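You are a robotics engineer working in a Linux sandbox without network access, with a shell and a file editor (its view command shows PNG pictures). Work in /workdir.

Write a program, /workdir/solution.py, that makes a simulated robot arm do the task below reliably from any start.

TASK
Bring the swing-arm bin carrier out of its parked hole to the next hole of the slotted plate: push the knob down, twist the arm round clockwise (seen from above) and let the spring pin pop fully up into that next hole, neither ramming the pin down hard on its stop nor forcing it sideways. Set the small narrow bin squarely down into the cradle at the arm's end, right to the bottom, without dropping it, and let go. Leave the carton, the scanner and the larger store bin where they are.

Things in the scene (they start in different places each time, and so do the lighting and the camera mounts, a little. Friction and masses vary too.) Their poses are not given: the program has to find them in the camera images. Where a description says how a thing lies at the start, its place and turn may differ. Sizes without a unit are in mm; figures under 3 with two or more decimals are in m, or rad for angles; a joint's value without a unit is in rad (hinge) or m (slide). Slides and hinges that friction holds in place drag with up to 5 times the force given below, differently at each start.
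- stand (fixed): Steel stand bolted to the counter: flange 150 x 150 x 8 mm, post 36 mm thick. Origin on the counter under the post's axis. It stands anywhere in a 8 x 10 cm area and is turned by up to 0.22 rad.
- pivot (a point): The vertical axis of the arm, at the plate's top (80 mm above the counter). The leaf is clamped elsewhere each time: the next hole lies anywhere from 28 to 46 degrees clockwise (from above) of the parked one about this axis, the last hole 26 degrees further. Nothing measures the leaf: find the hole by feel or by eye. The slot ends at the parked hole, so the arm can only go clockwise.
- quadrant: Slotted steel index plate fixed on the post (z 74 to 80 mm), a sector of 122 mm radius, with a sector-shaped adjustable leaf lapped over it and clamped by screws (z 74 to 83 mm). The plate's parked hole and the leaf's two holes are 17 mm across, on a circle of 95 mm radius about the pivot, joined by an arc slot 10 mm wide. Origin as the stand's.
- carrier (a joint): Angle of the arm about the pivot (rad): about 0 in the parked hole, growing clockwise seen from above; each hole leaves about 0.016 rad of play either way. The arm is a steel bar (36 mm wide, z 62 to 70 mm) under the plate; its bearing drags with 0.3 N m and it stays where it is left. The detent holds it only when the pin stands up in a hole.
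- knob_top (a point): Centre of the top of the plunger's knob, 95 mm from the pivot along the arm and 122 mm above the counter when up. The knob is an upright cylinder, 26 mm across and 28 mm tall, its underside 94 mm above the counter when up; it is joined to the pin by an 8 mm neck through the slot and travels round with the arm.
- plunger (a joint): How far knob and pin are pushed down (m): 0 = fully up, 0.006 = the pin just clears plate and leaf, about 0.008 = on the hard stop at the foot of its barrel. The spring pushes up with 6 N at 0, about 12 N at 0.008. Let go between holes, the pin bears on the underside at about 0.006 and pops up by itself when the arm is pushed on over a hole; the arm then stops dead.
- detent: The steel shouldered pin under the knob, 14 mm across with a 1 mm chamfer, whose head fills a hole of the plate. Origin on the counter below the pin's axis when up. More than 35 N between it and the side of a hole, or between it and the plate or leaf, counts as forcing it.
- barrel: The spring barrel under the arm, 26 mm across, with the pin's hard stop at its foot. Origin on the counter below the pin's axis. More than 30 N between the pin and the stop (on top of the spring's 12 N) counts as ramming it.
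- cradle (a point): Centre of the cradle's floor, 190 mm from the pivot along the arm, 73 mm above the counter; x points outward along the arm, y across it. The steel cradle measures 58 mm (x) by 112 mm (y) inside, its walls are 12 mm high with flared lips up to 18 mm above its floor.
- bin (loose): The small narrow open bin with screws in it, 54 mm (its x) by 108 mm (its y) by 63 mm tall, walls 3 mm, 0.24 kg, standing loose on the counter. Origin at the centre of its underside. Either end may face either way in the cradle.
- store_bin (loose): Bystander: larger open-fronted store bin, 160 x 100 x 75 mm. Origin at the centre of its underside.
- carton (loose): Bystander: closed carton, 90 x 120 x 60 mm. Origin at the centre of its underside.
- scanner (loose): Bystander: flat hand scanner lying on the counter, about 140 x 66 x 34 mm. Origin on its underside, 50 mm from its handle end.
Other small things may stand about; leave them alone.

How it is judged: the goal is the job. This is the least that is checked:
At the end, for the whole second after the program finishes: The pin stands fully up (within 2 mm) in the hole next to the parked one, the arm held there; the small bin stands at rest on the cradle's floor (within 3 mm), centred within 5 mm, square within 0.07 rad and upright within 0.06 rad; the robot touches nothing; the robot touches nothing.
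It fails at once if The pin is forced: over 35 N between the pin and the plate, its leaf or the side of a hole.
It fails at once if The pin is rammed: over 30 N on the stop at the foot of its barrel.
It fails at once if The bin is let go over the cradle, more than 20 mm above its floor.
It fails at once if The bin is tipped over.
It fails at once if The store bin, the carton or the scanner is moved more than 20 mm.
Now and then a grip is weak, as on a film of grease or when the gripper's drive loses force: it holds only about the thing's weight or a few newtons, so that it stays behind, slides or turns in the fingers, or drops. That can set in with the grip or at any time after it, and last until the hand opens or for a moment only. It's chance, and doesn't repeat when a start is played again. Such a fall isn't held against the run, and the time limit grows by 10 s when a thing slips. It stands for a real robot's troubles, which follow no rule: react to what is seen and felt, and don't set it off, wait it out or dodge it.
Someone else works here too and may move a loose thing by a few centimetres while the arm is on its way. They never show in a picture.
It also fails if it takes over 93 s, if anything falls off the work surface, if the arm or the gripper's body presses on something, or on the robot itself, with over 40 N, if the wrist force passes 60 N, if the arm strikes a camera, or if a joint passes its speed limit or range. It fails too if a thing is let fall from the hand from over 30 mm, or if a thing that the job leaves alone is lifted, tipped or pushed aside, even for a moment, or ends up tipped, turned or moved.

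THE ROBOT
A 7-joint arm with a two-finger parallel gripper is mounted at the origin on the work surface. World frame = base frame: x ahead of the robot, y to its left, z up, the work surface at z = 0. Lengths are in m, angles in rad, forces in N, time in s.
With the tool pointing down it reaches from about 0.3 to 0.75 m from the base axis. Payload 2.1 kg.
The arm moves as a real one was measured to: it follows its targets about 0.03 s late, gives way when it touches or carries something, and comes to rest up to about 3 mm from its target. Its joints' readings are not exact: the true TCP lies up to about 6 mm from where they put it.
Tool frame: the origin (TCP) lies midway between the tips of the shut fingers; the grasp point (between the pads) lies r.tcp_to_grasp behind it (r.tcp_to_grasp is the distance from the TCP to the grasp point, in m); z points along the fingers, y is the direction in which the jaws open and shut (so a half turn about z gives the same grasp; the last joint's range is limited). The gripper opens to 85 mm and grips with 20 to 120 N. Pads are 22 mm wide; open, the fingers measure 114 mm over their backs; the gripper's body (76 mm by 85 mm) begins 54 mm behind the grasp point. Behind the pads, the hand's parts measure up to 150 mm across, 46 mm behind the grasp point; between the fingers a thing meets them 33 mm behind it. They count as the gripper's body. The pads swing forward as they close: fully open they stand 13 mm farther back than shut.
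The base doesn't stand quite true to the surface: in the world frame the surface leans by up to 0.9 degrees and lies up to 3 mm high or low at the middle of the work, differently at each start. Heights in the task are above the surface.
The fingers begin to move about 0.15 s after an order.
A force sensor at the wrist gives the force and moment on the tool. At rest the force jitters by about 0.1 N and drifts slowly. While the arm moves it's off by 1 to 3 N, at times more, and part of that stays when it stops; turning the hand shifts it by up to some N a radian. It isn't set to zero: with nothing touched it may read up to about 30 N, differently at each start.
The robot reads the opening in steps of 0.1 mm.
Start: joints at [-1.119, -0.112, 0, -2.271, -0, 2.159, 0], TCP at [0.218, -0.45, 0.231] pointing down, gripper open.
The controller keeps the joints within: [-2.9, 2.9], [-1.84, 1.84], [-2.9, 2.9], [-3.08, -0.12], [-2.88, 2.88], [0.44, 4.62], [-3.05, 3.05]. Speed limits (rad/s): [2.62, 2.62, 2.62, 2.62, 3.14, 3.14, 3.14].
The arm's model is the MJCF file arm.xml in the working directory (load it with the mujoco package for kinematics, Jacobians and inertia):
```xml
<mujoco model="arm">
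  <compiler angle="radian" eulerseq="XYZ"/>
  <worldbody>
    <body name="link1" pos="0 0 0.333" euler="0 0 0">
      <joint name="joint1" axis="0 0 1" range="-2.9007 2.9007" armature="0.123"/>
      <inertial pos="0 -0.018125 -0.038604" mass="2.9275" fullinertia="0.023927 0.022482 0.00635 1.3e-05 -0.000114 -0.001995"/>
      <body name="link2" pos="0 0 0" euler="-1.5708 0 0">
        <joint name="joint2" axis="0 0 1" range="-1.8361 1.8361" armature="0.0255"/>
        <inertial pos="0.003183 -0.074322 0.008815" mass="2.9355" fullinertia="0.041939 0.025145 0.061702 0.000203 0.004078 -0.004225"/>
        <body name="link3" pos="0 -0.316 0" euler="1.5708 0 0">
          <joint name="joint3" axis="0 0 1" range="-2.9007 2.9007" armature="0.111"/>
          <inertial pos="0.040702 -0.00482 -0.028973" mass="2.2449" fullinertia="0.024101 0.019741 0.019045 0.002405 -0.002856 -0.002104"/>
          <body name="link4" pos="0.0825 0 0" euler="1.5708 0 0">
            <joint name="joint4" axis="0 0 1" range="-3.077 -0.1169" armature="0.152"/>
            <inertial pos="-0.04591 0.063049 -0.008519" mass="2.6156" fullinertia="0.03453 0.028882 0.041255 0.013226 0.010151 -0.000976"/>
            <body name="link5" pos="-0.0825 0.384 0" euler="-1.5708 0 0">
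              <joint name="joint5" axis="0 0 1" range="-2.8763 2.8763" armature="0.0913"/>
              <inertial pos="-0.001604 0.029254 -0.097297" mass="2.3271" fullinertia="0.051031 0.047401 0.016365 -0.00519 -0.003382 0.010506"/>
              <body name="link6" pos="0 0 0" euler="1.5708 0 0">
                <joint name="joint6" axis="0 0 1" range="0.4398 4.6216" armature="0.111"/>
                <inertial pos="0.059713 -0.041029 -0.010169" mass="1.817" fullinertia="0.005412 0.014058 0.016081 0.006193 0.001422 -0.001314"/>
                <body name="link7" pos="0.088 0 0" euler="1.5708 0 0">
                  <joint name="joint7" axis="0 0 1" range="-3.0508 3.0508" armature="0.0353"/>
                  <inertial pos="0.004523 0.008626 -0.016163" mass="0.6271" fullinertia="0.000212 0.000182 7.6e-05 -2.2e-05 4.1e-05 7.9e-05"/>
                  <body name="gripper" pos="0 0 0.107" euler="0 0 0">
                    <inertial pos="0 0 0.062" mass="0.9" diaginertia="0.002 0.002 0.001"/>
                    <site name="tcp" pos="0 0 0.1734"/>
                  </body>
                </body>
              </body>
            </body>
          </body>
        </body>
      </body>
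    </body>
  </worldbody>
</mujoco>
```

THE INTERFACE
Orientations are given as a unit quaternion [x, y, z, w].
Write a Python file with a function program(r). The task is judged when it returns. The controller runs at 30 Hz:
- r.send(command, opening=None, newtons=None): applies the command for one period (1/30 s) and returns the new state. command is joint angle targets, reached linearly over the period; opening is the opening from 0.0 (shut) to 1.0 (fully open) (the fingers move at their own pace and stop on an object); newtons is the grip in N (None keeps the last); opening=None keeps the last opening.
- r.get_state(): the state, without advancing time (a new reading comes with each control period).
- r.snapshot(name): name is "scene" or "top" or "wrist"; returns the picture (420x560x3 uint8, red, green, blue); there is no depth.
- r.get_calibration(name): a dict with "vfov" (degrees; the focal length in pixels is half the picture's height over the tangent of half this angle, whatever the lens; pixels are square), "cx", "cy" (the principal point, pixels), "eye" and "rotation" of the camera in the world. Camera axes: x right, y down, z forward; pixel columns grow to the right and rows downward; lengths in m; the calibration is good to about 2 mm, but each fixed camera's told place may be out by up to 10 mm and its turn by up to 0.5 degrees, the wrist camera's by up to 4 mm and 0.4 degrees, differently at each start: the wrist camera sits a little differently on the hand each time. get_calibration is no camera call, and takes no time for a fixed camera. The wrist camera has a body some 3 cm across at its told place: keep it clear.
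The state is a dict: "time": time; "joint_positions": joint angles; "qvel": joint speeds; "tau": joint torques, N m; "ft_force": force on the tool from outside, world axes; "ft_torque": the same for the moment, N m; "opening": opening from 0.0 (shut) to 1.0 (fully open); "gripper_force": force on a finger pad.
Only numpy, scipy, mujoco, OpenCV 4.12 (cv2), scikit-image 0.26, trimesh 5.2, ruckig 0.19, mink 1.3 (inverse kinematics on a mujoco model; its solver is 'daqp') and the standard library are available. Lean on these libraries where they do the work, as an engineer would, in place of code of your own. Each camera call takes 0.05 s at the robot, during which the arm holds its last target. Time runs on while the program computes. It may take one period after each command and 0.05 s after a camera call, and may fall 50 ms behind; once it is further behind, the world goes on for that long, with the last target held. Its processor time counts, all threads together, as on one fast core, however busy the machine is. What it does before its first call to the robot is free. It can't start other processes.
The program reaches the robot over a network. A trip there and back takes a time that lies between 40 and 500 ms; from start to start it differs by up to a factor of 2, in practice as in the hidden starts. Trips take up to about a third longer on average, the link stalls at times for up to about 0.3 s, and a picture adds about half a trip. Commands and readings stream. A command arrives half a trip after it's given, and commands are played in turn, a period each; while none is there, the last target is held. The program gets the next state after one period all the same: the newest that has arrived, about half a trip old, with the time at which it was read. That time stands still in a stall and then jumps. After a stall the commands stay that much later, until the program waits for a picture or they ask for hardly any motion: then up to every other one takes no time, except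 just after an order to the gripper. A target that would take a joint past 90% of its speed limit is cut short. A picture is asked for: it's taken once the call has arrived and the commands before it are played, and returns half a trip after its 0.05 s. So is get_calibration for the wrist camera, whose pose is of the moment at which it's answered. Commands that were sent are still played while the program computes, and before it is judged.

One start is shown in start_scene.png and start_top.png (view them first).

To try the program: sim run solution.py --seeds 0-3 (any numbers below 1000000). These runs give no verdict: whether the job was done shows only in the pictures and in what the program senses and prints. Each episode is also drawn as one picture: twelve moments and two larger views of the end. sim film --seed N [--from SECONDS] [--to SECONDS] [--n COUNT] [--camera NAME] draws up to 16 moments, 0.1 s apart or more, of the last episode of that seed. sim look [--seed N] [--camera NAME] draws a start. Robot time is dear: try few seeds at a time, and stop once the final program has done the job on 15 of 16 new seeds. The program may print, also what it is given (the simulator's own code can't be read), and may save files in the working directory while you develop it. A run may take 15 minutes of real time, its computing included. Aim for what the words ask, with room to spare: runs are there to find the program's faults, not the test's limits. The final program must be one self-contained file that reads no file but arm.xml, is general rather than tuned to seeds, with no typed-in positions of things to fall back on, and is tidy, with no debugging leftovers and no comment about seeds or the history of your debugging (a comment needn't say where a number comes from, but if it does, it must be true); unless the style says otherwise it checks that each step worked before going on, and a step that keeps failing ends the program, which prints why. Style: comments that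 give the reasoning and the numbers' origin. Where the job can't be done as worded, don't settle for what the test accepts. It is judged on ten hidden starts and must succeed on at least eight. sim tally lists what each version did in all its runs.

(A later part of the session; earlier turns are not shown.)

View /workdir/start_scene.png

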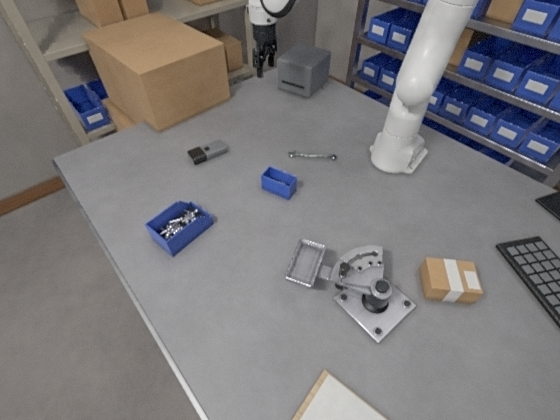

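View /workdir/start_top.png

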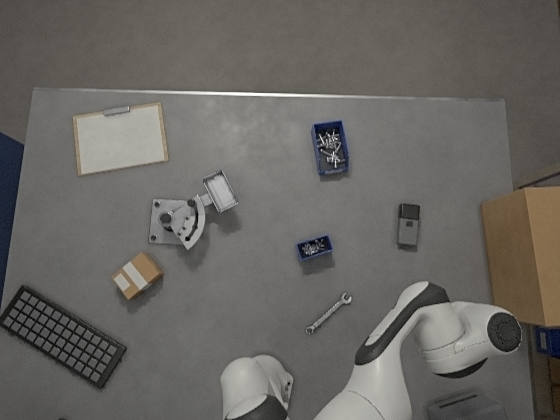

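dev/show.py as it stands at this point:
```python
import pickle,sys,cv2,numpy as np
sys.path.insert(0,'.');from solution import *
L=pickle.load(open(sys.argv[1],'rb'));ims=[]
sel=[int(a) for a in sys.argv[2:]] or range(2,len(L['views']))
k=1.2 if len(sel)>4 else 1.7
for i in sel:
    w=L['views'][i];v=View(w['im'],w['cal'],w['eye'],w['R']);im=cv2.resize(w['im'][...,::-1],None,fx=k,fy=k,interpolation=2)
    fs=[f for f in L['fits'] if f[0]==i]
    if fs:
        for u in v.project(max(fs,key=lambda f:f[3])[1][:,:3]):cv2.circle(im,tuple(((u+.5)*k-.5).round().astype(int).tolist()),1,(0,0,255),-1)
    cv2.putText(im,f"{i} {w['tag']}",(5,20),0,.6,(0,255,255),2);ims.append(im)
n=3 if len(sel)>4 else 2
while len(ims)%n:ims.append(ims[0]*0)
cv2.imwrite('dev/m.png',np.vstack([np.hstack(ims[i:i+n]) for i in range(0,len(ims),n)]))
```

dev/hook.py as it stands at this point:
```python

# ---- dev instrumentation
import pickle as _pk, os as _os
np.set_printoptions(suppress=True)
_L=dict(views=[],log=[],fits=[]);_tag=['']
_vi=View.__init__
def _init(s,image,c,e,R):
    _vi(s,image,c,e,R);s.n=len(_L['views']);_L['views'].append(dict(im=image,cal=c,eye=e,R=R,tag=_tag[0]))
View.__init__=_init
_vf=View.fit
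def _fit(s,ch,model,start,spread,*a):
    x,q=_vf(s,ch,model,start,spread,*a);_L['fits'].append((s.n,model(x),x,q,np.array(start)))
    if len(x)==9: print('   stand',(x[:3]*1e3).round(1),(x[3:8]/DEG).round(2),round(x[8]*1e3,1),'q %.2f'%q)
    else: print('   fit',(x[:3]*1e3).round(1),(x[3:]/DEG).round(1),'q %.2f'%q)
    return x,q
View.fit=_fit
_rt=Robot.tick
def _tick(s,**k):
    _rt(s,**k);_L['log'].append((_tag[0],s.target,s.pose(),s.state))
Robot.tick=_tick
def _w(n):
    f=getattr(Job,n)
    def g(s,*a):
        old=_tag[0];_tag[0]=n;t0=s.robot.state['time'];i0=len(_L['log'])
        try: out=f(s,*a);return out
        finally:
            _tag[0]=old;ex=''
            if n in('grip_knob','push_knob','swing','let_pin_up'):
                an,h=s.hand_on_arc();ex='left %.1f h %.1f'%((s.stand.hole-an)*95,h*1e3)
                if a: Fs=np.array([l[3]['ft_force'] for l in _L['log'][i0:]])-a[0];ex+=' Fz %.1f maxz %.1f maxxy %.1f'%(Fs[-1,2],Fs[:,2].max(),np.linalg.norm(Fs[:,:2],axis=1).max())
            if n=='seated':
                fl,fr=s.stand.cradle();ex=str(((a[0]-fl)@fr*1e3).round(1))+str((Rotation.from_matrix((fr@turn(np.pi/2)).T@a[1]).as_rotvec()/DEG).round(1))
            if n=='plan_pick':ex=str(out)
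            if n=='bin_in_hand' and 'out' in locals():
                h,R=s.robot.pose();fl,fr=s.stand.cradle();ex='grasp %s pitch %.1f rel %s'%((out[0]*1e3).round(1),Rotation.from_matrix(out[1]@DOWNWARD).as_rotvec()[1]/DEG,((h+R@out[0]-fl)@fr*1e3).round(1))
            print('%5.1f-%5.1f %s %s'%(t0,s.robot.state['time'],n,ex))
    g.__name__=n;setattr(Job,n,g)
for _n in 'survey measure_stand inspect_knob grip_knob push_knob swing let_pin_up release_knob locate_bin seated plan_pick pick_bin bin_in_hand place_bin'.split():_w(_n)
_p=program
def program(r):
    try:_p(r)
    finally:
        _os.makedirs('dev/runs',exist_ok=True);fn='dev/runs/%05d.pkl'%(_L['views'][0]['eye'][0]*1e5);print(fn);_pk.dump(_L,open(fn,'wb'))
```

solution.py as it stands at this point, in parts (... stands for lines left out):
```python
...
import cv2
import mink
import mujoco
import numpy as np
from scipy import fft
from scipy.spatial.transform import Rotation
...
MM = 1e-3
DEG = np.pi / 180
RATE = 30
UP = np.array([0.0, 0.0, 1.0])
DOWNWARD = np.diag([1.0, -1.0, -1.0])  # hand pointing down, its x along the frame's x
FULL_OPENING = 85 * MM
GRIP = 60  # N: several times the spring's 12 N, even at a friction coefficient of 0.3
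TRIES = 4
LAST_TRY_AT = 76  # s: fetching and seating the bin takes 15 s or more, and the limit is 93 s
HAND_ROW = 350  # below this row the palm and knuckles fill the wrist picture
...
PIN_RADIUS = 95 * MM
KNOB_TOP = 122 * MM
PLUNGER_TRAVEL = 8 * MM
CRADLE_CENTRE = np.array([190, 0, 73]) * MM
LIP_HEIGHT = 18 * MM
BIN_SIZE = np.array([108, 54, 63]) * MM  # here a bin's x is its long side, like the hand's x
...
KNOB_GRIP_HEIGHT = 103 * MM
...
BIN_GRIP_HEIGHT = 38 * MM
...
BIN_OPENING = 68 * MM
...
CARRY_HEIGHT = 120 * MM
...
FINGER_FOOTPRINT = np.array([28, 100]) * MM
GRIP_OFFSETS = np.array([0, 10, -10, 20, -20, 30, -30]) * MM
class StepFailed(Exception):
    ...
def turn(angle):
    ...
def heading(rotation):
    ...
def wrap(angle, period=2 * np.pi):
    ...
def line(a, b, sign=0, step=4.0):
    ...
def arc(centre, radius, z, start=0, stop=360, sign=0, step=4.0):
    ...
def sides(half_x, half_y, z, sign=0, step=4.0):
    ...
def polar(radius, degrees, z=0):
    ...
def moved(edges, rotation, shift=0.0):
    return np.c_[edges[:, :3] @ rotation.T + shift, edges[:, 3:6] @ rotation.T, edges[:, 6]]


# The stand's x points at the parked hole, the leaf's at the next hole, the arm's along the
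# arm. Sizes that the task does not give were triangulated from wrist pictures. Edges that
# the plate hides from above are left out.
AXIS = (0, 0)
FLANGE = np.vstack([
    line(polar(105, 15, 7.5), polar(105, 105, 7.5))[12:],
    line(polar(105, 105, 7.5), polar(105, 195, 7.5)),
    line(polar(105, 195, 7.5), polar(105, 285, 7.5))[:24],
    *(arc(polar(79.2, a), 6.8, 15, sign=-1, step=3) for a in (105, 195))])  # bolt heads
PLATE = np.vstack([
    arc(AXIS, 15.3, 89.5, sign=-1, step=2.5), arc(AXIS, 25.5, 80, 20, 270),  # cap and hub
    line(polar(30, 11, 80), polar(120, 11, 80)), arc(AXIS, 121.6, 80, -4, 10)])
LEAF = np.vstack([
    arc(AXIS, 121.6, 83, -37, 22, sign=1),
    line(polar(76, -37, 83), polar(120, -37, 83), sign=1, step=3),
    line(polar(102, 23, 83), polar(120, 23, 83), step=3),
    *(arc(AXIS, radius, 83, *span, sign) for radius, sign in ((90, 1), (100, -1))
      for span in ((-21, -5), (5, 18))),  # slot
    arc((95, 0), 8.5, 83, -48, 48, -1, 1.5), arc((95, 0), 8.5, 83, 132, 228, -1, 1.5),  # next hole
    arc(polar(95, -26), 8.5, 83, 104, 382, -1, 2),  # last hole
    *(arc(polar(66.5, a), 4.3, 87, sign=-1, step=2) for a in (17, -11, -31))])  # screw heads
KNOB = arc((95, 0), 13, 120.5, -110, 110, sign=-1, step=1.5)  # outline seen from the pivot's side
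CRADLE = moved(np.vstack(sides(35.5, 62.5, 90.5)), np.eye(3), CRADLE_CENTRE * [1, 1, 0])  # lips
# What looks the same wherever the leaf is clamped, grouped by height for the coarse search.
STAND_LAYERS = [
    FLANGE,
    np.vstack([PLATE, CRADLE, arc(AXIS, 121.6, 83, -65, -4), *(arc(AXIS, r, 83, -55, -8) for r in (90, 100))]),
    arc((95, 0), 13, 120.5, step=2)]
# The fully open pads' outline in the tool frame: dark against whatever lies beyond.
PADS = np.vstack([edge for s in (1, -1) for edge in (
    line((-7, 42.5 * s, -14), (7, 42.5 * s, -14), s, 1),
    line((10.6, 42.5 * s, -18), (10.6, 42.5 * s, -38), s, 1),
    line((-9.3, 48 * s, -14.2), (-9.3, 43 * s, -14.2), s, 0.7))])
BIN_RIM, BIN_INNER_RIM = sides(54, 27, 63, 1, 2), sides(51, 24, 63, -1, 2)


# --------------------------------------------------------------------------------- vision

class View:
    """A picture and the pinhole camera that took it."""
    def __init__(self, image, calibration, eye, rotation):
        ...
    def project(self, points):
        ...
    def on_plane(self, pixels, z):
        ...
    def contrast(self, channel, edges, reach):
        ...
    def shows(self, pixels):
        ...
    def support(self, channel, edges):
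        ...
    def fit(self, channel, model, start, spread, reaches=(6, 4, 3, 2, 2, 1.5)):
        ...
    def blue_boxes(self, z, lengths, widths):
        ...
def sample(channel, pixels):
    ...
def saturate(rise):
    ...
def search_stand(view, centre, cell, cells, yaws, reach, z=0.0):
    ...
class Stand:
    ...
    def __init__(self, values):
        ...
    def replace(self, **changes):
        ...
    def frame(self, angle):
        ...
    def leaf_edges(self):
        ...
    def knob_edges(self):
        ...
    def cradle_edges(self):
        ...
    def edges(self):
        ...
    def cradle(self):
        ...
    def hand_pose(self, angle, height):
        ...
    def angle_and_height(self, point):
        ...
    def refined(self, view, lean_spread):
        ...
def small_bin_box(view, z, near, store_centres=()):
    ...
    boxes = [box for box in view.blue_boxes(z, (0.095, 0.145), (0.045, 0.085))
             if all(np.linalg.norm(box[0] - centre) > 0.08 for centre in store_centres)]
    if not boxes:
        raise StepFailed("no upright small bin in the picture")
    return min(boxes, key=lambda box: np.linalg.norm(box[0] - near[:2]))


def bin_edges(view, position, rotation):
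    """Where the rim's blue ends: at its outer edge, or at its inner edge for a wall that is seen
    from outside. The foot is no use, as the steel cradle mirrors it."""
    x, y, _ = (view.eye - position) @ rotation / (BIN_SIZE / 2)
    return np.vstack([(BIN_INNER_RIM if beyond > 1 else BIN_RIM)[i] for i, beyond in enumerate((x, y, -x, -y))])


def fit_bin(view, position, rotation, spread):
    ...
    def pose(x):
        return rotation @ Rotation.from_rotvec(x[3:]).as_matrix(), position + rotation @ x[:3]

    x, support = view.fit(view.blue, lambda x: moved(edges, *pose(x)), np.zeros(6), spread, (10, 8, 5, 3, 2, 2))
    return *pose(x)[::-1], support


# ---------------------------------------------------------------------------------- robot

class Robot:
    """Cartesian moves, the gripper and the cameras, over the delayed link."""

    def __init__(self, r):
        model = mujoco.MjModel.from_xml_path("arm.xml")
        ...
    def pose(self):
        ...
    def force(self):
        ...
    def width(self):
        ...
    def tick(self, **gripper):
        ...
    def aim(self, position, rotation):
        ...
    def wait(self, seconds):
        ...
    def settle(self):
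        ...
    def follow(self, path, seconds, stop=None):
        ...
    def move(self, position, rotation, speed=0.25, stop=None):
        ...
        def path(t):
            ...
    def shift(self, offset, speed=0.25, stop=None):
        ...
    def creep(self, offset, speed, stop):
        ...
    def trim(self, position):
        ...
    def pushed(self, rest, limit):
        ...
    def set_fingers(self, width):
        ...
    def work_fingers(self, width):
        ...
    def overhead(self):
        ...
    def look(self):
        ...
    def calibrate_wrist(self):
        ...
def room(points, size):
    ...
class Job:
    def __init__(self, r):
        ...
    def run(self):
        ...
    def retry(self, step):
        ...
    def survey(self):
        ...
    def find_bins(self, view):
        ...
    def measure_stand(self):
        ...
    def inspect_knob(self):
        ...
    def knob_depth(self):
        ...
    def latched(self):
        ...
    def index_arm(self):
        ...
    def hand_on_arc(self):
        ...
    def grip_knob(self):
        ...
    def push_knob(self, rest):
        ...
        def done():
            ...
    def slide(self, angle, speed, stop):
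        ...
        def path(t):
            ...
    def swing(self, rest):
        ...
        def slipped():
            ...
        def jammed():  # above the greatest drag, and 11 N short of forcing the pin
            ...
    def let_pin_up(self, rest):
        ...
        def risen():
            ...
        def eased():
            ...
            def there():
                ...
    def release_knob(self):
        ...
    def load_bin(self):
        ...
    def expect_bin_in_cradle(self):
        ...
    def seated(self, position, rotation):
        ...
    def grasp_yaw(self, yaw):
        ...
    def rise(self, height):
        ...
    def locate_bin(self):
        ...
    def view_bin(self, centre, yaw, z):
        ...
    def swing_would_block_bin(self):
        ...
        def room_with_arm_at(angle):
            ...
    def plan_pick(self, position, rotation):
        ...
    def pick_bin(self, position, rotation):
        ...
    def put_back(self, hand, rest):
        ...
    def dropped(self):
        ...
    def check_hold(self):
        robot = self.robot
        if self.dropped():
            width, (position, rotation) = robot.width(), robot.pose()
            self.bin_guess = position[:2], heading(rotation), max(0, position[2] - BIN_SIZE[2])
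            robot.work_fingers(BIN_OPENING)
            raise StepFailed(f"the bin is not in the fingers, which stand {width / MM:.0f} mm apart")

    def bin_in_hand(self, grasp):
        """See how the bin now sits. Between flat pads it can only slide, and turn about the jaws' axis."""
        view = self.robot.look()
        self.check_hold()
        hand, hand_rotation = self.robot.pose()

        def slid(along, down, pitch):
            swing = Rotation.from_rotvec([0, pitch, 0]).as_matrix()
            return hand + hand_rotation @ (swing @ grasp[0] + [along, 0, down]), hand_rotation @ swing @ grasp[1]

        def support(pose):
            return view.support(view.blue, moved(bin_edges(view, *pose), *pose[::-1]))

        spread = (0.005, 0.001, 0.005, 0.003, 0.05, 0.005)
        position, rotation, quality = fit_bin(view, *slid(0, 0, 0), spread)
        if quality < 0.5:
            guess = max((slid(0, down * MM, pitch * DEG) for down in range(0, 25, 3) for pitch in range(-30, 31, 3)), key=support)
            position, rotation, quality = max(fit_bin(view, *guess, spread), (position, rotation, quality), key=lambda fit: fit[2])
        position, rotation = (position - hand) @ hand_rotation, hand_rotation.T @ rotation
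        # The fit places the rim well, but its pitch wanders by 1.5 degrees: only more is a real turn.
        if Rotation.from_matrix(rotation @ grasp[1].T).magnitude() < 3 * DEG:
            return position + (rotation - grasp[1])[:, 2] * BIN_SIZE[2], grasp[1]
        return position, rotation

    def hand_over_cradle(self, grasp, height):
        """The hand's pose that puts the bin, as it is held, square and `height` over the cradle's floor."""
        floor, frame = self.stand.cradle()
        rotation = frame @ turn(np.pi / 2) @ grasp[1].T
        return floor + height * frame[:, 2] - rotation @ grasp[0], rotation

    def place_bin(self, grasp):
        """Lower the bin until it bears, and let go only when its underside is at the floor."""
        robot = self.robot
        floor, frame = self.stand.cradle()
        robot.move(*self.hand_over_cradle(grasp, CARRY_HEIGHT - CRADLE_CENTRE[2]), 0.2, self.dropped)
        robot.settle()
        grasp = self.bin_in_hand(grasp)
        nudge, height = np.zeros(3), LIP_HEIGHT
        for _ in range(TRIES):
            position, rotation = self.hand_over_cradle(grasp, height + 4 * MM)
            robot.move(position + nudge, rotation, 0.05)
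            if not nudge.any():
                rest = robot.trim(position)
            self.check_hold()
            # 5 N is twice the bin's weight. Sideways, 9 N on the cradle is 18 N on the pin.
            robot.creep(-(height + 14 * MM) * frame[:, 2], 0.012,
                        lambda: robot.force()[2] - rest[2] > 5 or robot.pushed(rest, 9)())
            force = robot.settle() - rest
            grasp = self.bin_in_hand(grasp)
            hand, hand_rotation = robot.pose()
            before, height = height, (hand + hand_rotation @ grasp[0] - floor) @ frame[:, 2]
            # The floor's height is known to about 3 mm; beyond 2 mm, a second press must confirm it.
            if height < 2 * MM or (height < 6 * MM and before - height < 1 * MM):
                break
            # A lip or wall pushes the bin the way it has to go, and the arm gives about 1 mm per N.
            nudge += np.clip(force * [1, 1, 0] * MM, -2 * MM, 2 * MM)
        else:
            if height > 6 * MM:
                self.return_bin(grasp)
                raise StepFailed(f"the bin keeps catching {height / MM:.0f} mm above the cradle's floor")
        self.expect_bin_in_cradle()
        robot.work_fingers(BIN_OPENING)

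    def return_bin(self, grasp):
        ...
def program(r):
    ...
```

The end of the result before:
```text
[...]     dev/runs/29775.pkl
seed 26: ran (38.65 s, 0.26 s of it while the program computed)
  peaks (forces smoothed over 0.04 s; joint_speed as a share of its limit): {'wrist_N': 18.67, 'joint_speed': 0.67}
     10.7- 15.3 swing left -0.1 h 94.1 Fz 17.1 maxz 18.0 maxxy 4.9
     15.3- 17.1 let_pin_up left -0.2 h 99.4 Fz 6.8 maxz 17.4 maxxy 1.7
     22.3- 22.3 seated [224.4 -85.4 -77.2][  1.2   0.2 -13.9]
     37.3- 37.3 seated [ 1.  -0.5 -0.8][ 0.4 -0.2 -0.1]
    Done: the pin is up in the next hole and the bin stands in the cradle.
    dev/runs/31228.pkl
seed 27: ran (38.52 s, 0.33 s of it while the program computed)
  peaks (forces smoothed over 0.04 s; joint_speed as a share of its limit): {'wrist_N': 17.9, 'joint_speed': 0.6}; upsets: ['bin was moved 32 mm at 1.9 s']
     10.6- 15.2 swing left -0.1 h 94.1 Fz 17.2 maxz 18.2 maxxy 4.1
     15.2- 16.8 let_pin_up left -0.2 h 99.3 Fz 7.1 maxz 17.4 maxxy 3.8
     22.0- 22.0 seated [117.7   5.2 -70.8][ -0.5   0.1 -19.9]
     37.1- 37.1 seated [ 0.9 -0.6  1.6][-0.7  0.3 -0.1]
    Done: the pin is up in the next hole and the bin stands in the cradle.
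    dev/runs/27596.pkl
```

```bash
cd /workdir && grep -A42 "^seed 22: ran" dev/o1.txt | tail -26; python dev/show.py dev/runs/28588.pkl 5 6 7 8; grep -B1 bin_in_hand dev/o1.txt | grep fit
```

View /workdir/dev/m.png

```text
     19.2- 20.3 inspect_knob 
       fit [0.3 0.6 4.4] [-0.   0.1  0.2] q 0.77
     20.3- 24.0 locate_bin 
     24.0- 24.0 seated [203.1  35.2 -72.6][ 0.5 -0.6 26.8]
     24.0- 24.0 plan_pick (np.float64(0.0), array([0., 0., 0.]))
       fit [ 0.9  0.6 -1.2] [0.  0.2 0.1] q 0.70
       fit [0.1 0.1 0.3] [-0.  -0.   0.1] q 0.66
       fit [-5.7 -0.3 -3.9] [-0.   5.  -0.5] q 0.67
     29.6- 29.9 bin_in_hand grasp [-6.2  0.3 41.8] pitch -5.0 rel [205.3  30.4 -67.2]
     24.0- 31.1 pick_bin 
    load_bin, try 1: the bin slid in the fingers as it was lifted
       fit [0.3 0.5 4.8] [-0.   0.1  0.1] q 0.77
     31.1- 33.3 locate_bin 
     33.3- 33.3 seated [203.1  34.7 -72.2][ 0.5 -0.6 26.9]
     33.3- 33.3 plan_pick (np.float64(0.0), array([0., 0., 0.]))
       fit [ 0.7  0.7 -1.5] [0.  0.2 0.1] q 0.70
       fit [0.  0.1 0.2] [-0. -0.  0.] q 0.66
       fit [-5.4 -0.3 -3.7] [-0.   5.  -0.5] q 0.67
     38.8- 39.1 bin_in_hand grasp [-5.9  0.3 41.8] pitch -5.0 rel [205.2  30.  -67.1]
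     33.3- 40.4 pick_bin 
    load_bin, try 2: the bin slid in the fingers as it was lifted
       fit [0.1 0.5 4.7] [ 0.   0.1 -0. ] q 0.77
     40.4- 42.7 locate_bin 
     42.7- 42.7 seated [203.1  34.3 -72.3][ 0.5 -0.6 26.9]
     42.7- 42.7 plan_pick (np.float64(0.0), array([0., 0., 0.]))
       fit [ 0.6  0.7 -1.4] [0.  0.2 0.1] q 0.71
       fit [-0.   0.1 -0.4] [-0.   0.2 -0.1] q 0.72
       fit [-0.1 -0.  -0. ] [-0.   0.1 -0.1] q 0.72
       fit [-0.4 -0.   0. ] [-0.   0.3 -0.1] q 0.72
       fit [-0.3  0.1 -0.1] [-0.   0.7  0. ] q 0.63
       fit [-0.7 -0.  -0. ] [ 0.   0.7 -0. ] q 0.62
       fit [-0.8 -0.   0.2] [ 0.   0.6 -0. ] q 0.63
       fit [-5.7 -0.3 -3.9] [-0.   5.  -0.5] q 0.67
       fit [-5.4 -0.3 -3.7] [-0.   5.  -0.5] q 0.67
       fit [-5.4 -0.4 -3.3] [-0.   5.  -0.5] q 0.67
       fit [-5.5 -0.3 -3.5] [-0.   4.9 -0.5] q 0.67
       fit [-0.8  0.1 -0.4] [0.  0.5 0. ] q 0.74
       fit [ 0.5 -0.   0.3] [ 0.  -0.5 -0.1] q 0.66
       fit [ 0.2 -0.   0. ] [ 0.  -0.3 -0. ] q 0.65
       fit [-0.7 -0.1 -0.4] [0.  0.9 0. ] q 0.74
       fit [-0.7  0.1  0.3] [ 0.   0.7 -0. ] q 0.77
       fit [-0.5 -0.   0. ] [0.  0.3 0. ] q 0.78
       fit [-0.1  0.1 -0.3] [-0.   0.4 -0.1] q 0.62
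       fit [-0.4  0.  -4.1] [-0.   0.4 -0.1] q 0.66
       fit [-0.3 -0.   0.2] [-0.   0.1 -0.1] q 0.65
       fit [-0.5  0.2 -0.6] [-0.   0.5 -0. ] q 0.74
       fit [-0.6  0.  -0.2] [-0.   0.5 -0.1] q 0.68
       fit [-0.5 -0.   0.1] [-0.   0.5 -0. ] q 0.67
       fit [ 0.   0.2 -0.6] [0.  0.4 0.1] q 0.67
       fit [0.  0.  0.1] [ 0.  -0.1  0. ] q 0.68
       fit [ 0.  -0.   0.1] [ 0.  -0.1  0. ] q 0.68
```

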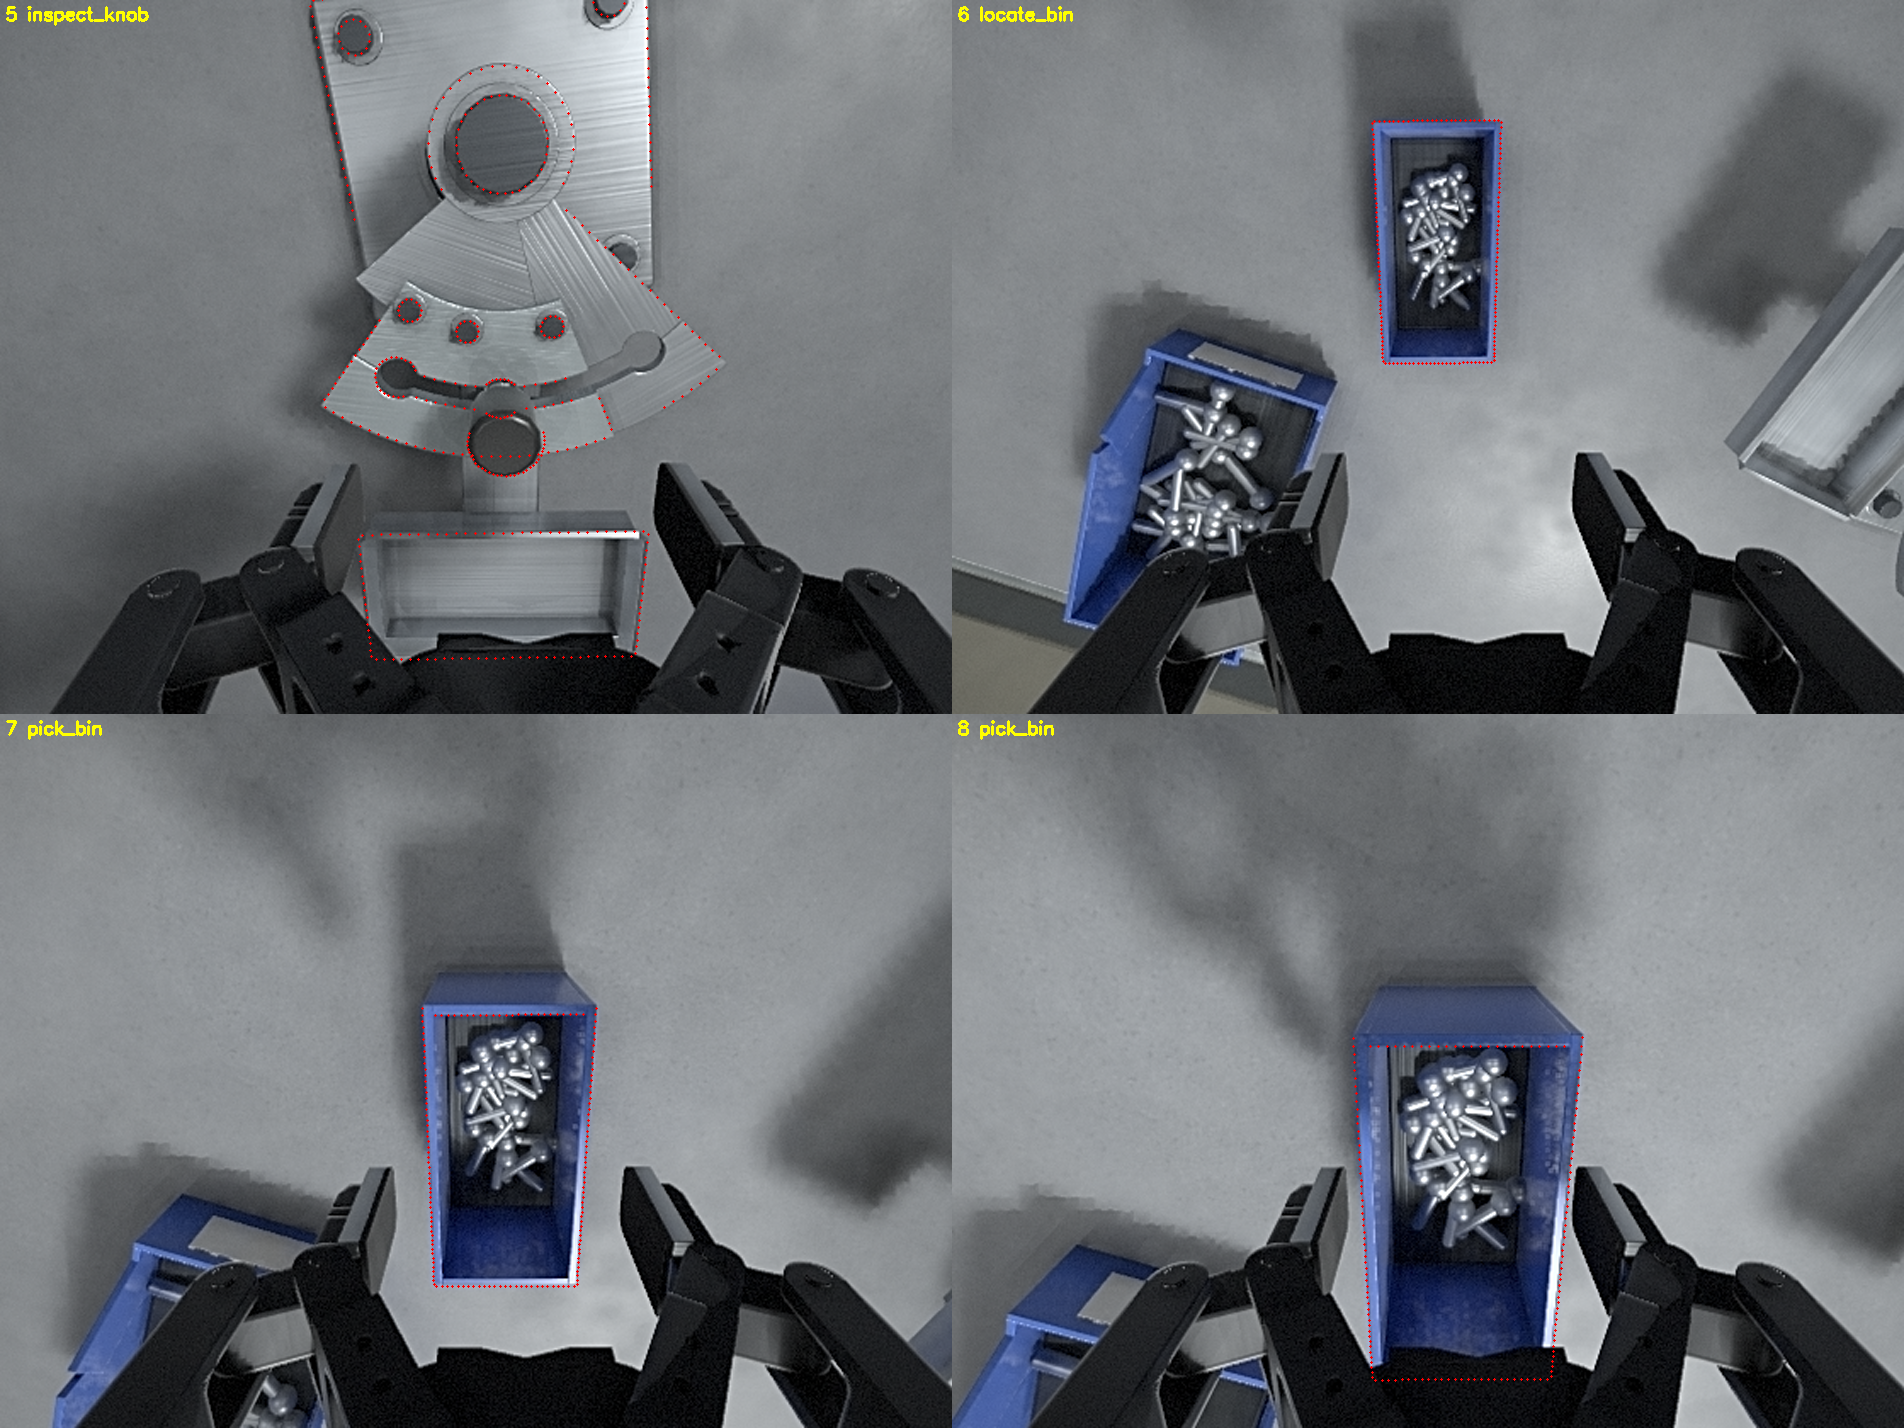

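```bash
cd /workdir && grep -A42 "^seed 25: ran" dev/o1.txt | tail -20; python dev/show.py dev/runs/29775.pkl 8 9 10 11
```

View /workdir/dev/m.png

```text
       fit [0.2 0.2 0.3] [-0. -0. -0.] q 0.64
       fit [-0.1  0.1 -0.3] [-0.   0.4 -0.1] q 0.62
     25.8- 26.0 bin_in_hand grasp [-0.2 -0.2 38.5] pitch 0.0 rel [198.2  50.7 -62.7]
     20.5- 26.9 pick_bin 
       fit [-0.4  0.  -4.1] [-0.   0.4 -0.1] q 0.66
     28.4- 28.7 bin_in_hand grasp [-0.2 -0.2 42.6] pitch 0.0 rel [-0.5 -1.3 41. ]
       fit [-0.3 -0.   0.2] [-0.   0.1 -0.1] q 0.65
     32.7- 33.0 bin_in_hand grasp [-0.3 -0.1 42.4] pitch 0.0 rel [-0.3  0.4  0.5]
     26.9- 33.5 place_bin 
       fit [ 7.1 -8.7  0.5] [-0.   0.  -6.6] q 0.41
       fit [-0.9 -0.9  3.7] [-0.7  1.  -0.4] q 0.73
       fit [  1.9  -0.6 -14.2] [-0.4  1.1 -0.4] q 0.73
     33.5- 35.6 locate_bin 
     35.6- 35.6 seated [ 0.6 -0.4  2.1][0.1 0.  0.1]
    Done: the pin is up in the next hole and the bin stands in the cradle.
    dev/runs/29775.pkl
seed 26: ran (38.65 s, 0.26 s of it while the program computed)
  peaks (forces smoothed over 0.04 s; joint_speed as a share of its limit): {'wrist_N': 18.67, 'joint_speed': 0.67}
  printed:
      0.0-  0.0 survey
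```

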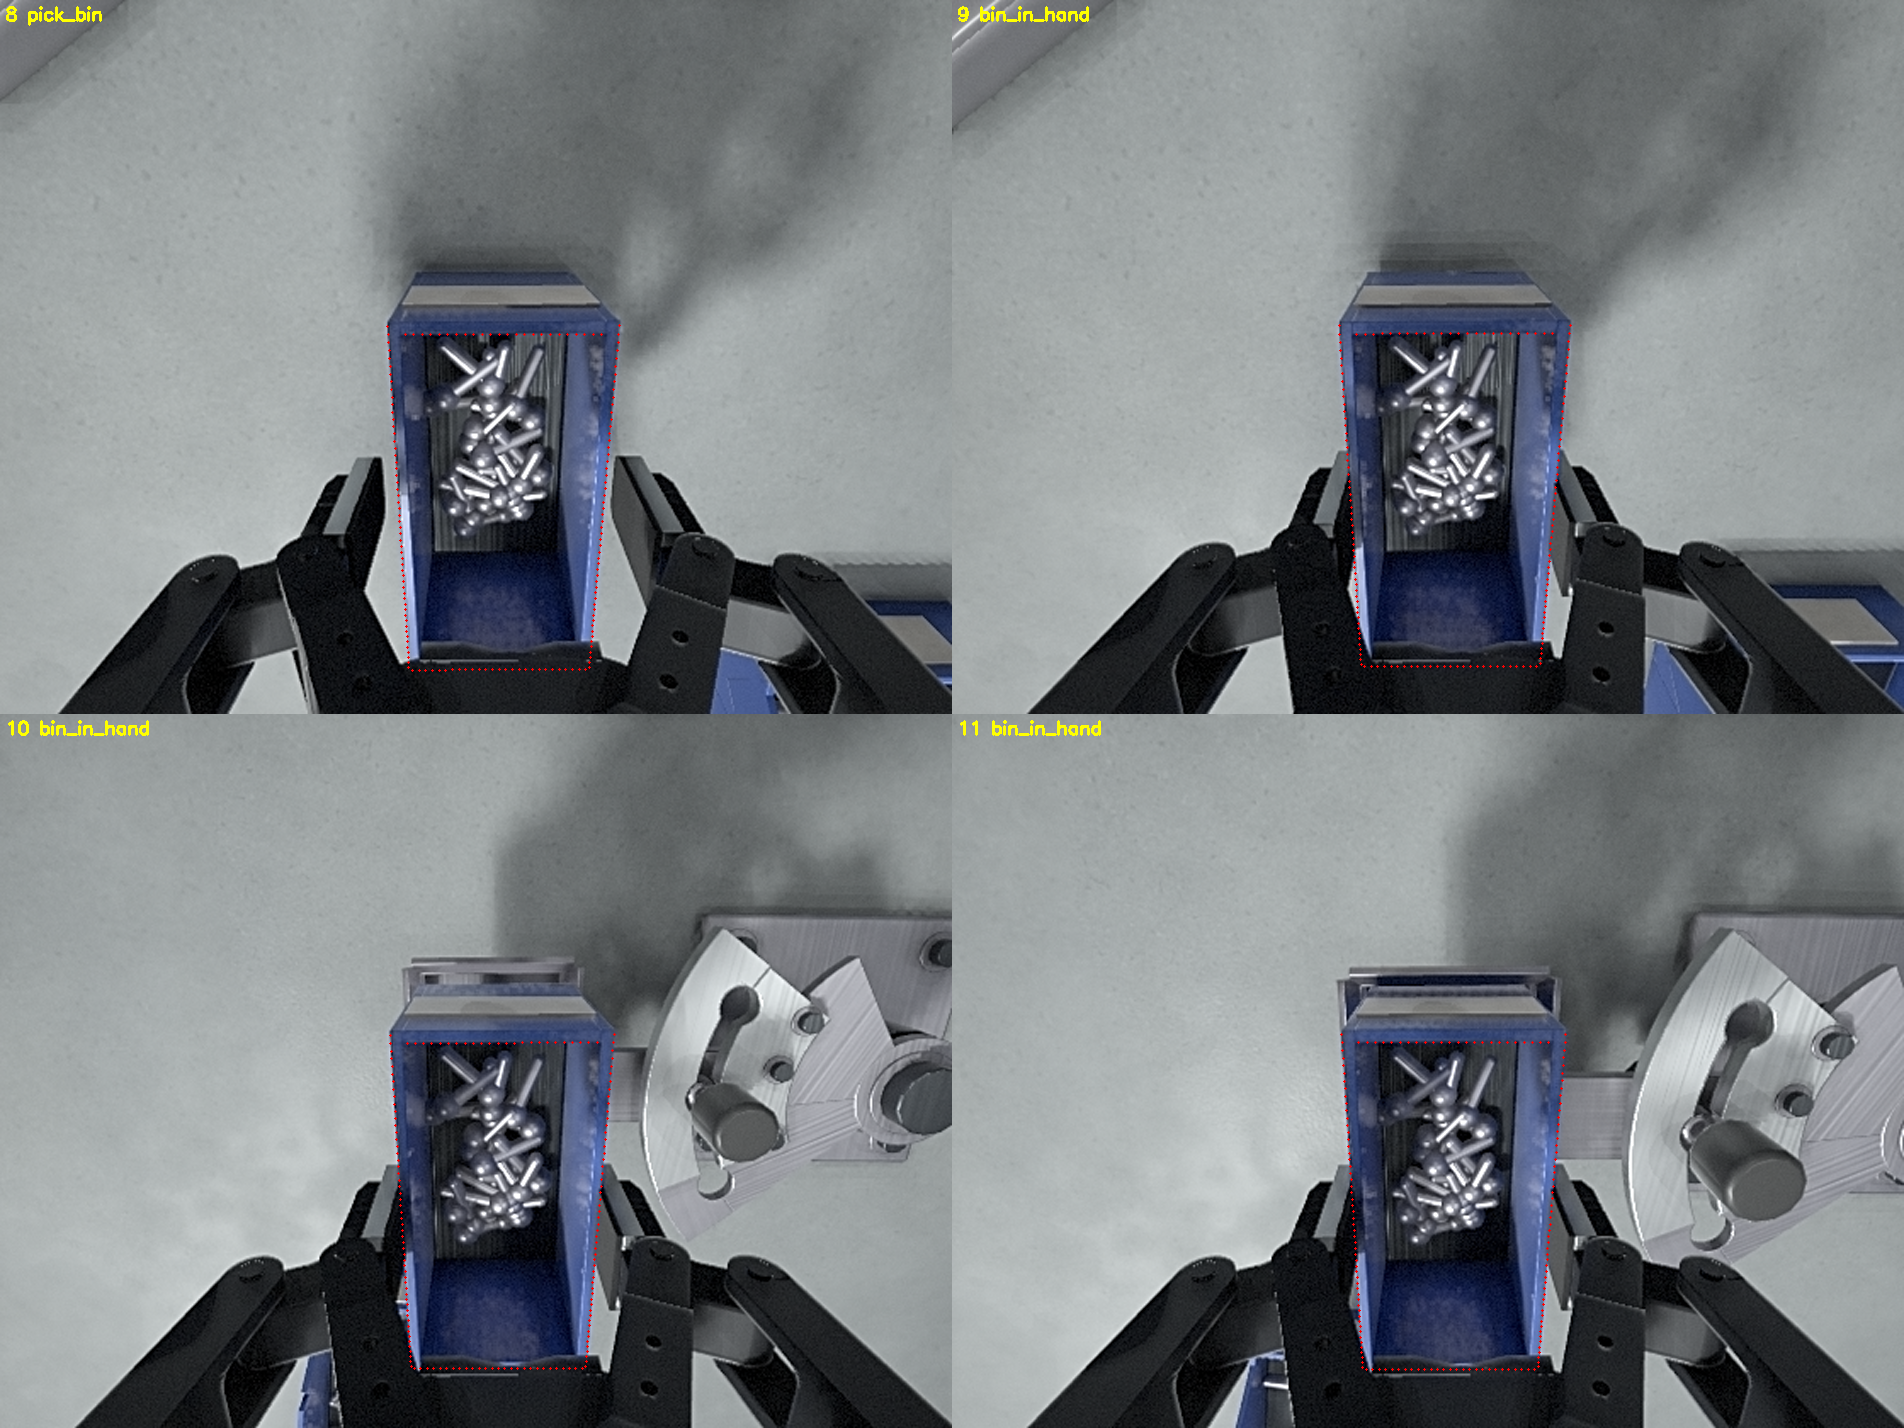

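```bash
cd /workdir && python - <<'E'
s=open('solution.py').read()
def rep(a,b):
    global s
    assert s.count(a)==1,a
    s=s.replace(a,b)
rep("BIN_RIM, BIN_INNER_RIM = sides(54, 27, 63, 1, 2), sides(51, 24, 63, -1, 2)","""BIN_RIM, BIN_INNER_RIM, BIN_FOOT = sides(54, 27, 63, 1, 2), sides(51, 24, 63, -1, 2), sides(54, 27, 0, 1, 2)
BIN_RIM_LINES = np.vstack(sides(54, 27, 63, 0, 2) + sides(51, 24, 63, 0, 2))""")
a=s.index('def bin_edges');b=s.index('# ---------------------------------------------------------------------------------- robot')
s=s[:a]+'''def bin_edges(view, position, rotation, foot):
    """Where the bin's blue ends: at the rim's outer edge, or, for a wall seen from outside, at
    its inner edge and at the foot. The foot pins down the lean, but the steel cradle mirrors it."""
    x, y, _ = (view.eye - position) @ rotation / (BIN_SIZE / 2)
    edges = []
    for side, beyond in enumerate((x, y, -x, -y)):
        edges.append(BIN_INNER_RIM[side] if beyond > 1 else BIN_RIM[side])
        if foot and beyond > 1:
            edges.append(BIN_FOOT[side])
    return np.vstack(edges)


def fit_bin(view, position, rotation, spread, foot=False):
    """Refine the bin's pose; the spread is of shifts and turns in the bin's own frame."""
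    edges = bin_edges(view, position, rotation, foot)

    def pose(x):
        return rotation @ Rotation.from_rotvec(x[3:]).as_matrix(), position + rotation @ x[:3]

    x, support = view.fit(view.blue, lambda x: moved(edges, *pose(x)), np.zeros(6), spread, (10, 8, 5, 3, 2, 2))
    return *pose(x)[::-1], support


def held_bin(view, position, rotation, pads, foot):
    """The pose of a gripped bin that was last known at (position, rotation).

    Between flat pads it can only slide, and turn about the jaws' axis through `pads`. Glare
    can take the blue from a rim and mislead a fit, so a slip is believed only if it explains
    the picture, in colour and in the sharper grey, clearly better than no slip does.
    """
    def colour(pose):
        return view.support(view.blue, moved(bin_edges(view, *pose, foot), *pose[::-1]))

    def score(pose):
        return colour(pose) + view.support(view.grey, moved(BIN_RIM_LINES, *pose[::-1]))

    def slipped(down, pitch):
        swing = Rotation.from_rotvec(pitch * rotation[:, 1]).as_matrix()
        return pads + swing @ (position - pads) - down * UP, swing @ rotation

    def fitted(pose, pitch_spread):
        return fit_bin(view, *pose, (0.005, 1e-4, 0.005, 1e-3, pitch_spread, 1e-3), foot)[:2]

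    guesses = [slipped(down * MM, pitch * DEG) for down in range(0, 25, 4) for pitch in range(-32, 33, 4)]
    guesses.sort(key=colour, reverse=True)
    best = position, rotation
    for pose in (fitted(best, 1e-4), max((fitted(guess, 0.05) for guess in [best, *guesses[:4]]), key=score)):
        if score(pose) > score(best) + 0.1:
            best = pose
    return best


'''+s[b:]
a=s.index('    def bin_in_hand');b=s.index('    def hand_over_cradle')
s=s[:a]+'''    def bin_in_hand(self, grasp, in_cradle=False):
        """Look how the bin now sits in the fingers."""
        view = self.robot.look()
        self.check_hold()
        hand, hand_rotation = self.robot.pose()
        pads = hand - 12 * MM * hand_rotation[:, 2]  # the middle of the gripped strip of wall
        position, rotation = held_bin(view, hand + hand_rotation @ grasp[0], hand_rotation @ grasp[1], pads, not in_cradle)
        return (position - hand) @ hand_rotation, hand_rotation.T @ rotation

'''+s[b:]
rep('''            grasp = self.bin_in_hand(grasp)
            hand''','''            grasp = self.bin_in_hand(grasp, in_cradle=True)
            hand''')
open('solution.py','w').write(s)
E
sed -i 's/def g(s,\*a):/def g(s,*a,**k):/; s/out=f(s,\*a);/out=f(s,*a,**k);/' dev/hook.py
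cat > dev/t7.py <<'E'
import sys,glob,os,pickle,time;sys.path.insert(0,'.');from solution import *
np.set_printoptions(suppress=True)
for fn in sorted(glob.glob('dev/runs/*')):
    L=pickle.load(open(fn,'rb'));V=L['views'];pf=L['fits'][0][2];back=Rotation.from_rotvec(-pf[3:]).as_matrix();me,mR=back@(V[1]['eye']-pf[:3]),back@V[1]['R']
    idx=[i for i,w in enumerate(V) if w['tag']=='bin_in_hand'][-3:]
    for n,i in enumerate(idx):
        w=V[i];v=View(w['im'],w['cal'],w['eye'],w['R']);R=w['R']@mR.T;p=w['eye']-R@me;pads=p-.012*R[:,2];out=[]
        for dx,dz,pi in ((0,0,0),(3,0,0),(0,-3,0),(0,-12,0),(0,0,4),(0,-5,-14),(2,-9,22)):
            S=Rotation.from_rotvec(pi*DEG*R[:,1]).as_matrix();t=time.time()
            pos,rot=held_bin(v,pads+S@(R@[0,0,.0505])+R@[dx*MM,0,dz*MM],S@R@DOWNWARD,pads,n<2)
            g=(pos-p)@R*1e3;out.append('%5.1f %4.1f %5.1f'%(g[0],g[2],Rotation.from_matrix(R.T@rot@DOWNWARD).as_rotvec()[1]/DEG))
        print(fn[-9:-4],n,' |'.join(out),'%.2f'%(time.time()-t))
E
python dev/t7.py
```

```text
27317 0   0.0 38.5   0.0 | -0.5 39.7  -0.0 | -0.6 39.7  -0.0 | -0.6 39.6  -0.0 | -0.6 39.7  -0.0 | -0.7 39.7  -0.2 | 12.3 34.5  11.0 0.04
27317 1  -0.7 39.4  -0.0 | -0.7 39.4  -0.0 | -0.7 39.5  -0.0 | -0.7 39.4  -0.0 | -0.9 39.7  -0.3 | -1.0 39.6  -0.3 | 12.0 33.4  11.1 0.04
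27317 2  -0.0 38.5   0.0 | -0.5 39.0  -0.0 | -0.5 39.0  -0.0 | -0.5 39.0  -0.0 | -2.2 39.6  -1.4 | -2.6 39.7  -1.7 | -1.4 39.3  -0.7 0.04
27596 0  -0.0 38.5   0.0 | -0.0 38.9  -0.0 | -0.0 38.9  -0.0 | -0.1 38.8  -0.0 | -0.1 39.0  -0.1 | -0.2 39.0  -0.2 | -0.5 40.7  -3.2 0.04
27596 1  -0.0 38.5   0.0 | -0.1 39.1   0.0 | -0.1 39.1   0.0 | -0.1 39.0   0.0 |  0.1 39.1   0.1 | -0.0 39.0   0.1 | -0.3 40.6  -3.0 0.04
27596 2  -0.0 38.5   0.0 | -0.1 38.9   0.0 | -0.2 38.8   0.0 | -0.2 38.8   0.0 |  4.6 37.0   4.0 | -0.9 39.2  -0.6 |  0.7 38.6   0.6 0.03
28068 0   0.0 38.5   0.0 |  0.2 39.2   0.0 |  0.2 39.2   0.0 |  0.2 39.1   0.0 |  0.3 39.2   0.0 |  0.2 39.2  -0.0 | 15.0 30.4  13.6 0.03
28068 1  -0.0 38.5   0.0 |  0.3 39.4   0.0 |  0.3 39.3   0.0 |  0.3 39.2   0.0 |  0.3 39.4  -0.0 |  0.4 39.3   0.1 |  2.7 38.6   2.2 0.03
28068 2  -0.0 38.5   0.0 |  0.6 39.2  -0.0 |  0.6 39.2  -0.0 |  0.6 39.1  -0.0 |  5.5 37.6   4.0 | -0.5 39.5  -0.8 |  0.8 39.2   0.1 0.03
28397 0  -0.0 38.5   0.0 | -0.0 38.1  -0.0 | -0.0 38.0  -0.0 | -0.0 38.0  -0.0 | -0.7 38.5  -0.8 | -0.7 38.5  -0.8 | -0.8 38.5  -0.8 0.03
28397 1   0.0 38.5   0.0 |  0.2 37.9  -0.0 |  0.0 35.5   0.0 |  0.2 37.9  -0.0 | -1.0 38.3  -1.0 | -1.1 38.3  -1.1 |  0.6 37.7   0.7 0.03
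28397 2  -0.0 38.5   0.0 | -0.0 38.0  -0.0 | -0.0 38.1  -0.0 | -0.0 38.0  -0.0 |  4.8 36.4   4.0 | -1.0 38.3  -0.8 |  0.6 37.9   0.5 0.03
28549 0  -0.0 38.5   0.0 | -0.2 38.7  -0.0 | -0.2 38.7  -0.0 | -0.2 38.7  -0.0 | -0.3 38.8  -0.2 | -0.4 38.9  -0.3 | 12.8 32.2  11.3 0.03
28549 1   0.0 38.5   0.0 | -0.0 38.7  -0.0 | -0.0 38.7  -0.0 | -0.1 38.6  -0.0 | -0.3 38.9  -0.3 | -0.4 38.8  -0.3 | 16.5 28.9  15.2 0.03
28549 2   0.0 38.5   0.0 | -0.0 38.7  -0.0 | -0.0 38.7  -0.0 | -0.0 38.7  -0.0 |  4.8 36.7   4.0 | -1.3 39.2  -1.1 |  0.9 38.5   0.7 0.03
28588 0   0.0 38.5   0.0 | -0.3 38.3  -0.0 | -0.4 38.2  -0.0 | -0.4 38.1  -0.0 | -0.8 38.7  -0.6 | -0.8 38.7  -0.6 | -1.5 42.9  -7.3 0.03
28588 1   0.0 38.5   0.0 | -0.5 38.3  -0.0 | -0.5 38.3  -0.0 | -0.5 38.2  -0.0 | -0.8 38.6  -0.4 | -0.8 38.6  -0.4 | -1.6 43.0  -7.5 0.03
28588 2  -0.0 38.5   0.0 | -0.1 38.3  -0.0 | -0.1 38.3  -0.0 | -0.2 38.2  -0.0 |  4.6 36.3   4.0 | -2.5 39.5  -1.9 |  2.6 37.2   2.3 0.03
29128 0  -0.7 39.0   0.0 | -0.7 39.0   0.0 | -0.7 39.0   0.0 | -0.7 39.0   0.0 | -0.6 38.9   0.1 | -0.5 38.9   0.1 | 14.7 30.2  14.1 0.03
29128 1  -0.8 39.2   0.0 | -0.8 39.2   0.0 | -0.8 39.1   0.0 | -0.8 39.1   0.0 | -0.6 39.0   0.3 | -0.6 39.0   0.2 | 11.8 33.5  11.1 0.03
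29128 2  -1.1 39.1   0.0 | -1.1 39.1   0.0 | -1.1 39.0   0.0 | -1.1 39.0   0.0 |  3.5 38.4   4.0 | -1.0 39.1   0.1 | -0.1 38.8   0.8 0.03
29676 0  -0.0 38.5   0.0 |  0.2 39.5   0.0 |  0.2 39.4   0.0 |  0.2 39.3   0.0 |  0.7 39.2   0.5 |  0.7 39.1   0.5 |  0.6 39.7  -0.7 0.03
29676 1   0.0 38.5   0.0 |  0.2 39.5   0.0 |  0.2 39.5   0.0 |  0.2 39.5   0.0 |  0.6 39.3   0.4 |  0.6 39.3   0.4 |  0.6 39.4   0.4 0.03
29676 2  -0.0 38.5   0.0 |  0.1 39.2  -0.0 |  0.1 39.3  -0.0 |  0.1 39.2  -0.0 |  4.8 37.3   4.0 | -0.7 39.5  -0.6 |  1.3 38.8   1.0 0.03
29775 0  -0.0 38.5   0.0 | -0.3 38.2  -0.0 | -0.3 38.2  -0.0 | -0.3 38.1  -0.0 | -1.0 38.5  -0.7 | -1.1 38.5  -0.8 | -1.0 38.6  -0.7 0.03
29775 1  -0.2 42.4  -0.0 | -0.2 42.4  -0.0 | -0.2 42.3  -0.0 | -0.2 42.3  -0.0 | -0.8 42.6  -0.5 | -0.8 42.6  -0.5 | 12.3 38.2  10.5 0.03
29775 2  -0.3 42.3  -0.0 | -0.3 42.3   0.0 | -0.4 42.2  -0.0 | -0.4 42.1   0.0 |  3.5 38.4   4.0 | -0.9 42.5  -0.5 |  0.2 42.2   0.4 0.03
30244 0  -0.4 39.6   0.0 | -0.3 39.7   0.0 | -0.4 39.6   0.0 | -0.4 39.6   0.0 | -0.1 39.6   0.2 | -0.1 39.6   0.2 |  1.2 38.9   1.5 0.03
30244 1  -0.5 39.7   0.0 | -0.5 39.7   0.0 | -0.6 39.6   0.0 | -0.6 39.6   0.0 | -0.5 39.6   0.1 | -0.5 39.6   0.1 | 14.7 31.1  13.9 0.04
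30244 2  -0.0 38.5   0.0 | -0.4 39.2  -0.0 | -0.4 39.1  -0.0 | -0.4 39.1  -0.0 |  4.4 37.1   4.0 | -1.6 39.7  -1.0 | -1.5 39.7  -0.9 0.03
31228 0   0.0 38.5   0.0 |  1.0 39.1   0.0 |  1.0 39.0   0.0 |  0.9 38.9  -0.0 |  0.9 39.1  -0.1 |  0.8 39.1  -0.1 |  1.0 39.0   0.1 0.03
31228 1  -0.0 38.5   0.0 |  1.0 39.3   0.0 |  1.0 39.3   0.0 |  0.9 39.2   0.0 |  1.0 39.3   0.0 |  1.0 39.2  -0.0 |  1.1 39.2   0.1 0.03
31228 2   0.0 38.5   0.0 |  0.9 39.1  -0.0 |  0.9 39.1  -0.0 |  0.9 39.0  -0.0 |  5.8 37.2   4.0 | -0.3 39.5  -1.0 |  1.6 38.9   0.5 0.03
32547 0   0.0 38.5   0.0 |  0.2 38.5  -0.0 |  0.2 38.4  -0.0 |  0.2 38.4  -0.0 | -0.8 38.8  -0.8 | -0.9 38.8  -1.0 |  5.6 37.5   4.4 0.03
32547 1  -0.0 38.5   0.0 |  0.3 38.6  -0.0 |  0.2 38.5  -0.0 |  0.2 38.5  -0.0 | -0.6 38.8  -0.7 | -0.6 38.8  -0.8 |  6.0 36.9   4.8 0.03
32547 2  -0.0 38.5   0.0 |  0.2 38.4  -0.0 |  0.2 38.4  -0.0 |  0.1 38.3  -0.0 |  5.2 37.2   4.0 | -1.6 39.0  -1.5 |  0.1 38.5  -0.1 0.03
32686 0   0.0 38.5   0.0 | -0.1 39.0  -0.0 | -0.2 39.0  -0.0 | -0.2 38.9  -0.0 | -0.6 39.3  -0.4 | -0.6 39.3  -0.5 | -0.7 39.4  -0.5 0.03
32686 1  -0.0 38.5   0.0 | -0.4 39.0  -0.0 | -0.5 38.9  -0.0 | -0.4 38.9  -0.0 | -0.8 39.3  -0.5 | -0.8 39.3  -0.5 | -0.9 39.4  -0.5 0.03
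32686 2   0.0 38.5   0.0 | -0.3 39.1  -0.0 | -0.3 39.1  -0.0 | -0.3 39.0  -0.0 |  4.5 37.0   4.0 | -1.5 39.5  -1.0 |  1.0 38.6   1.0 0.03
```

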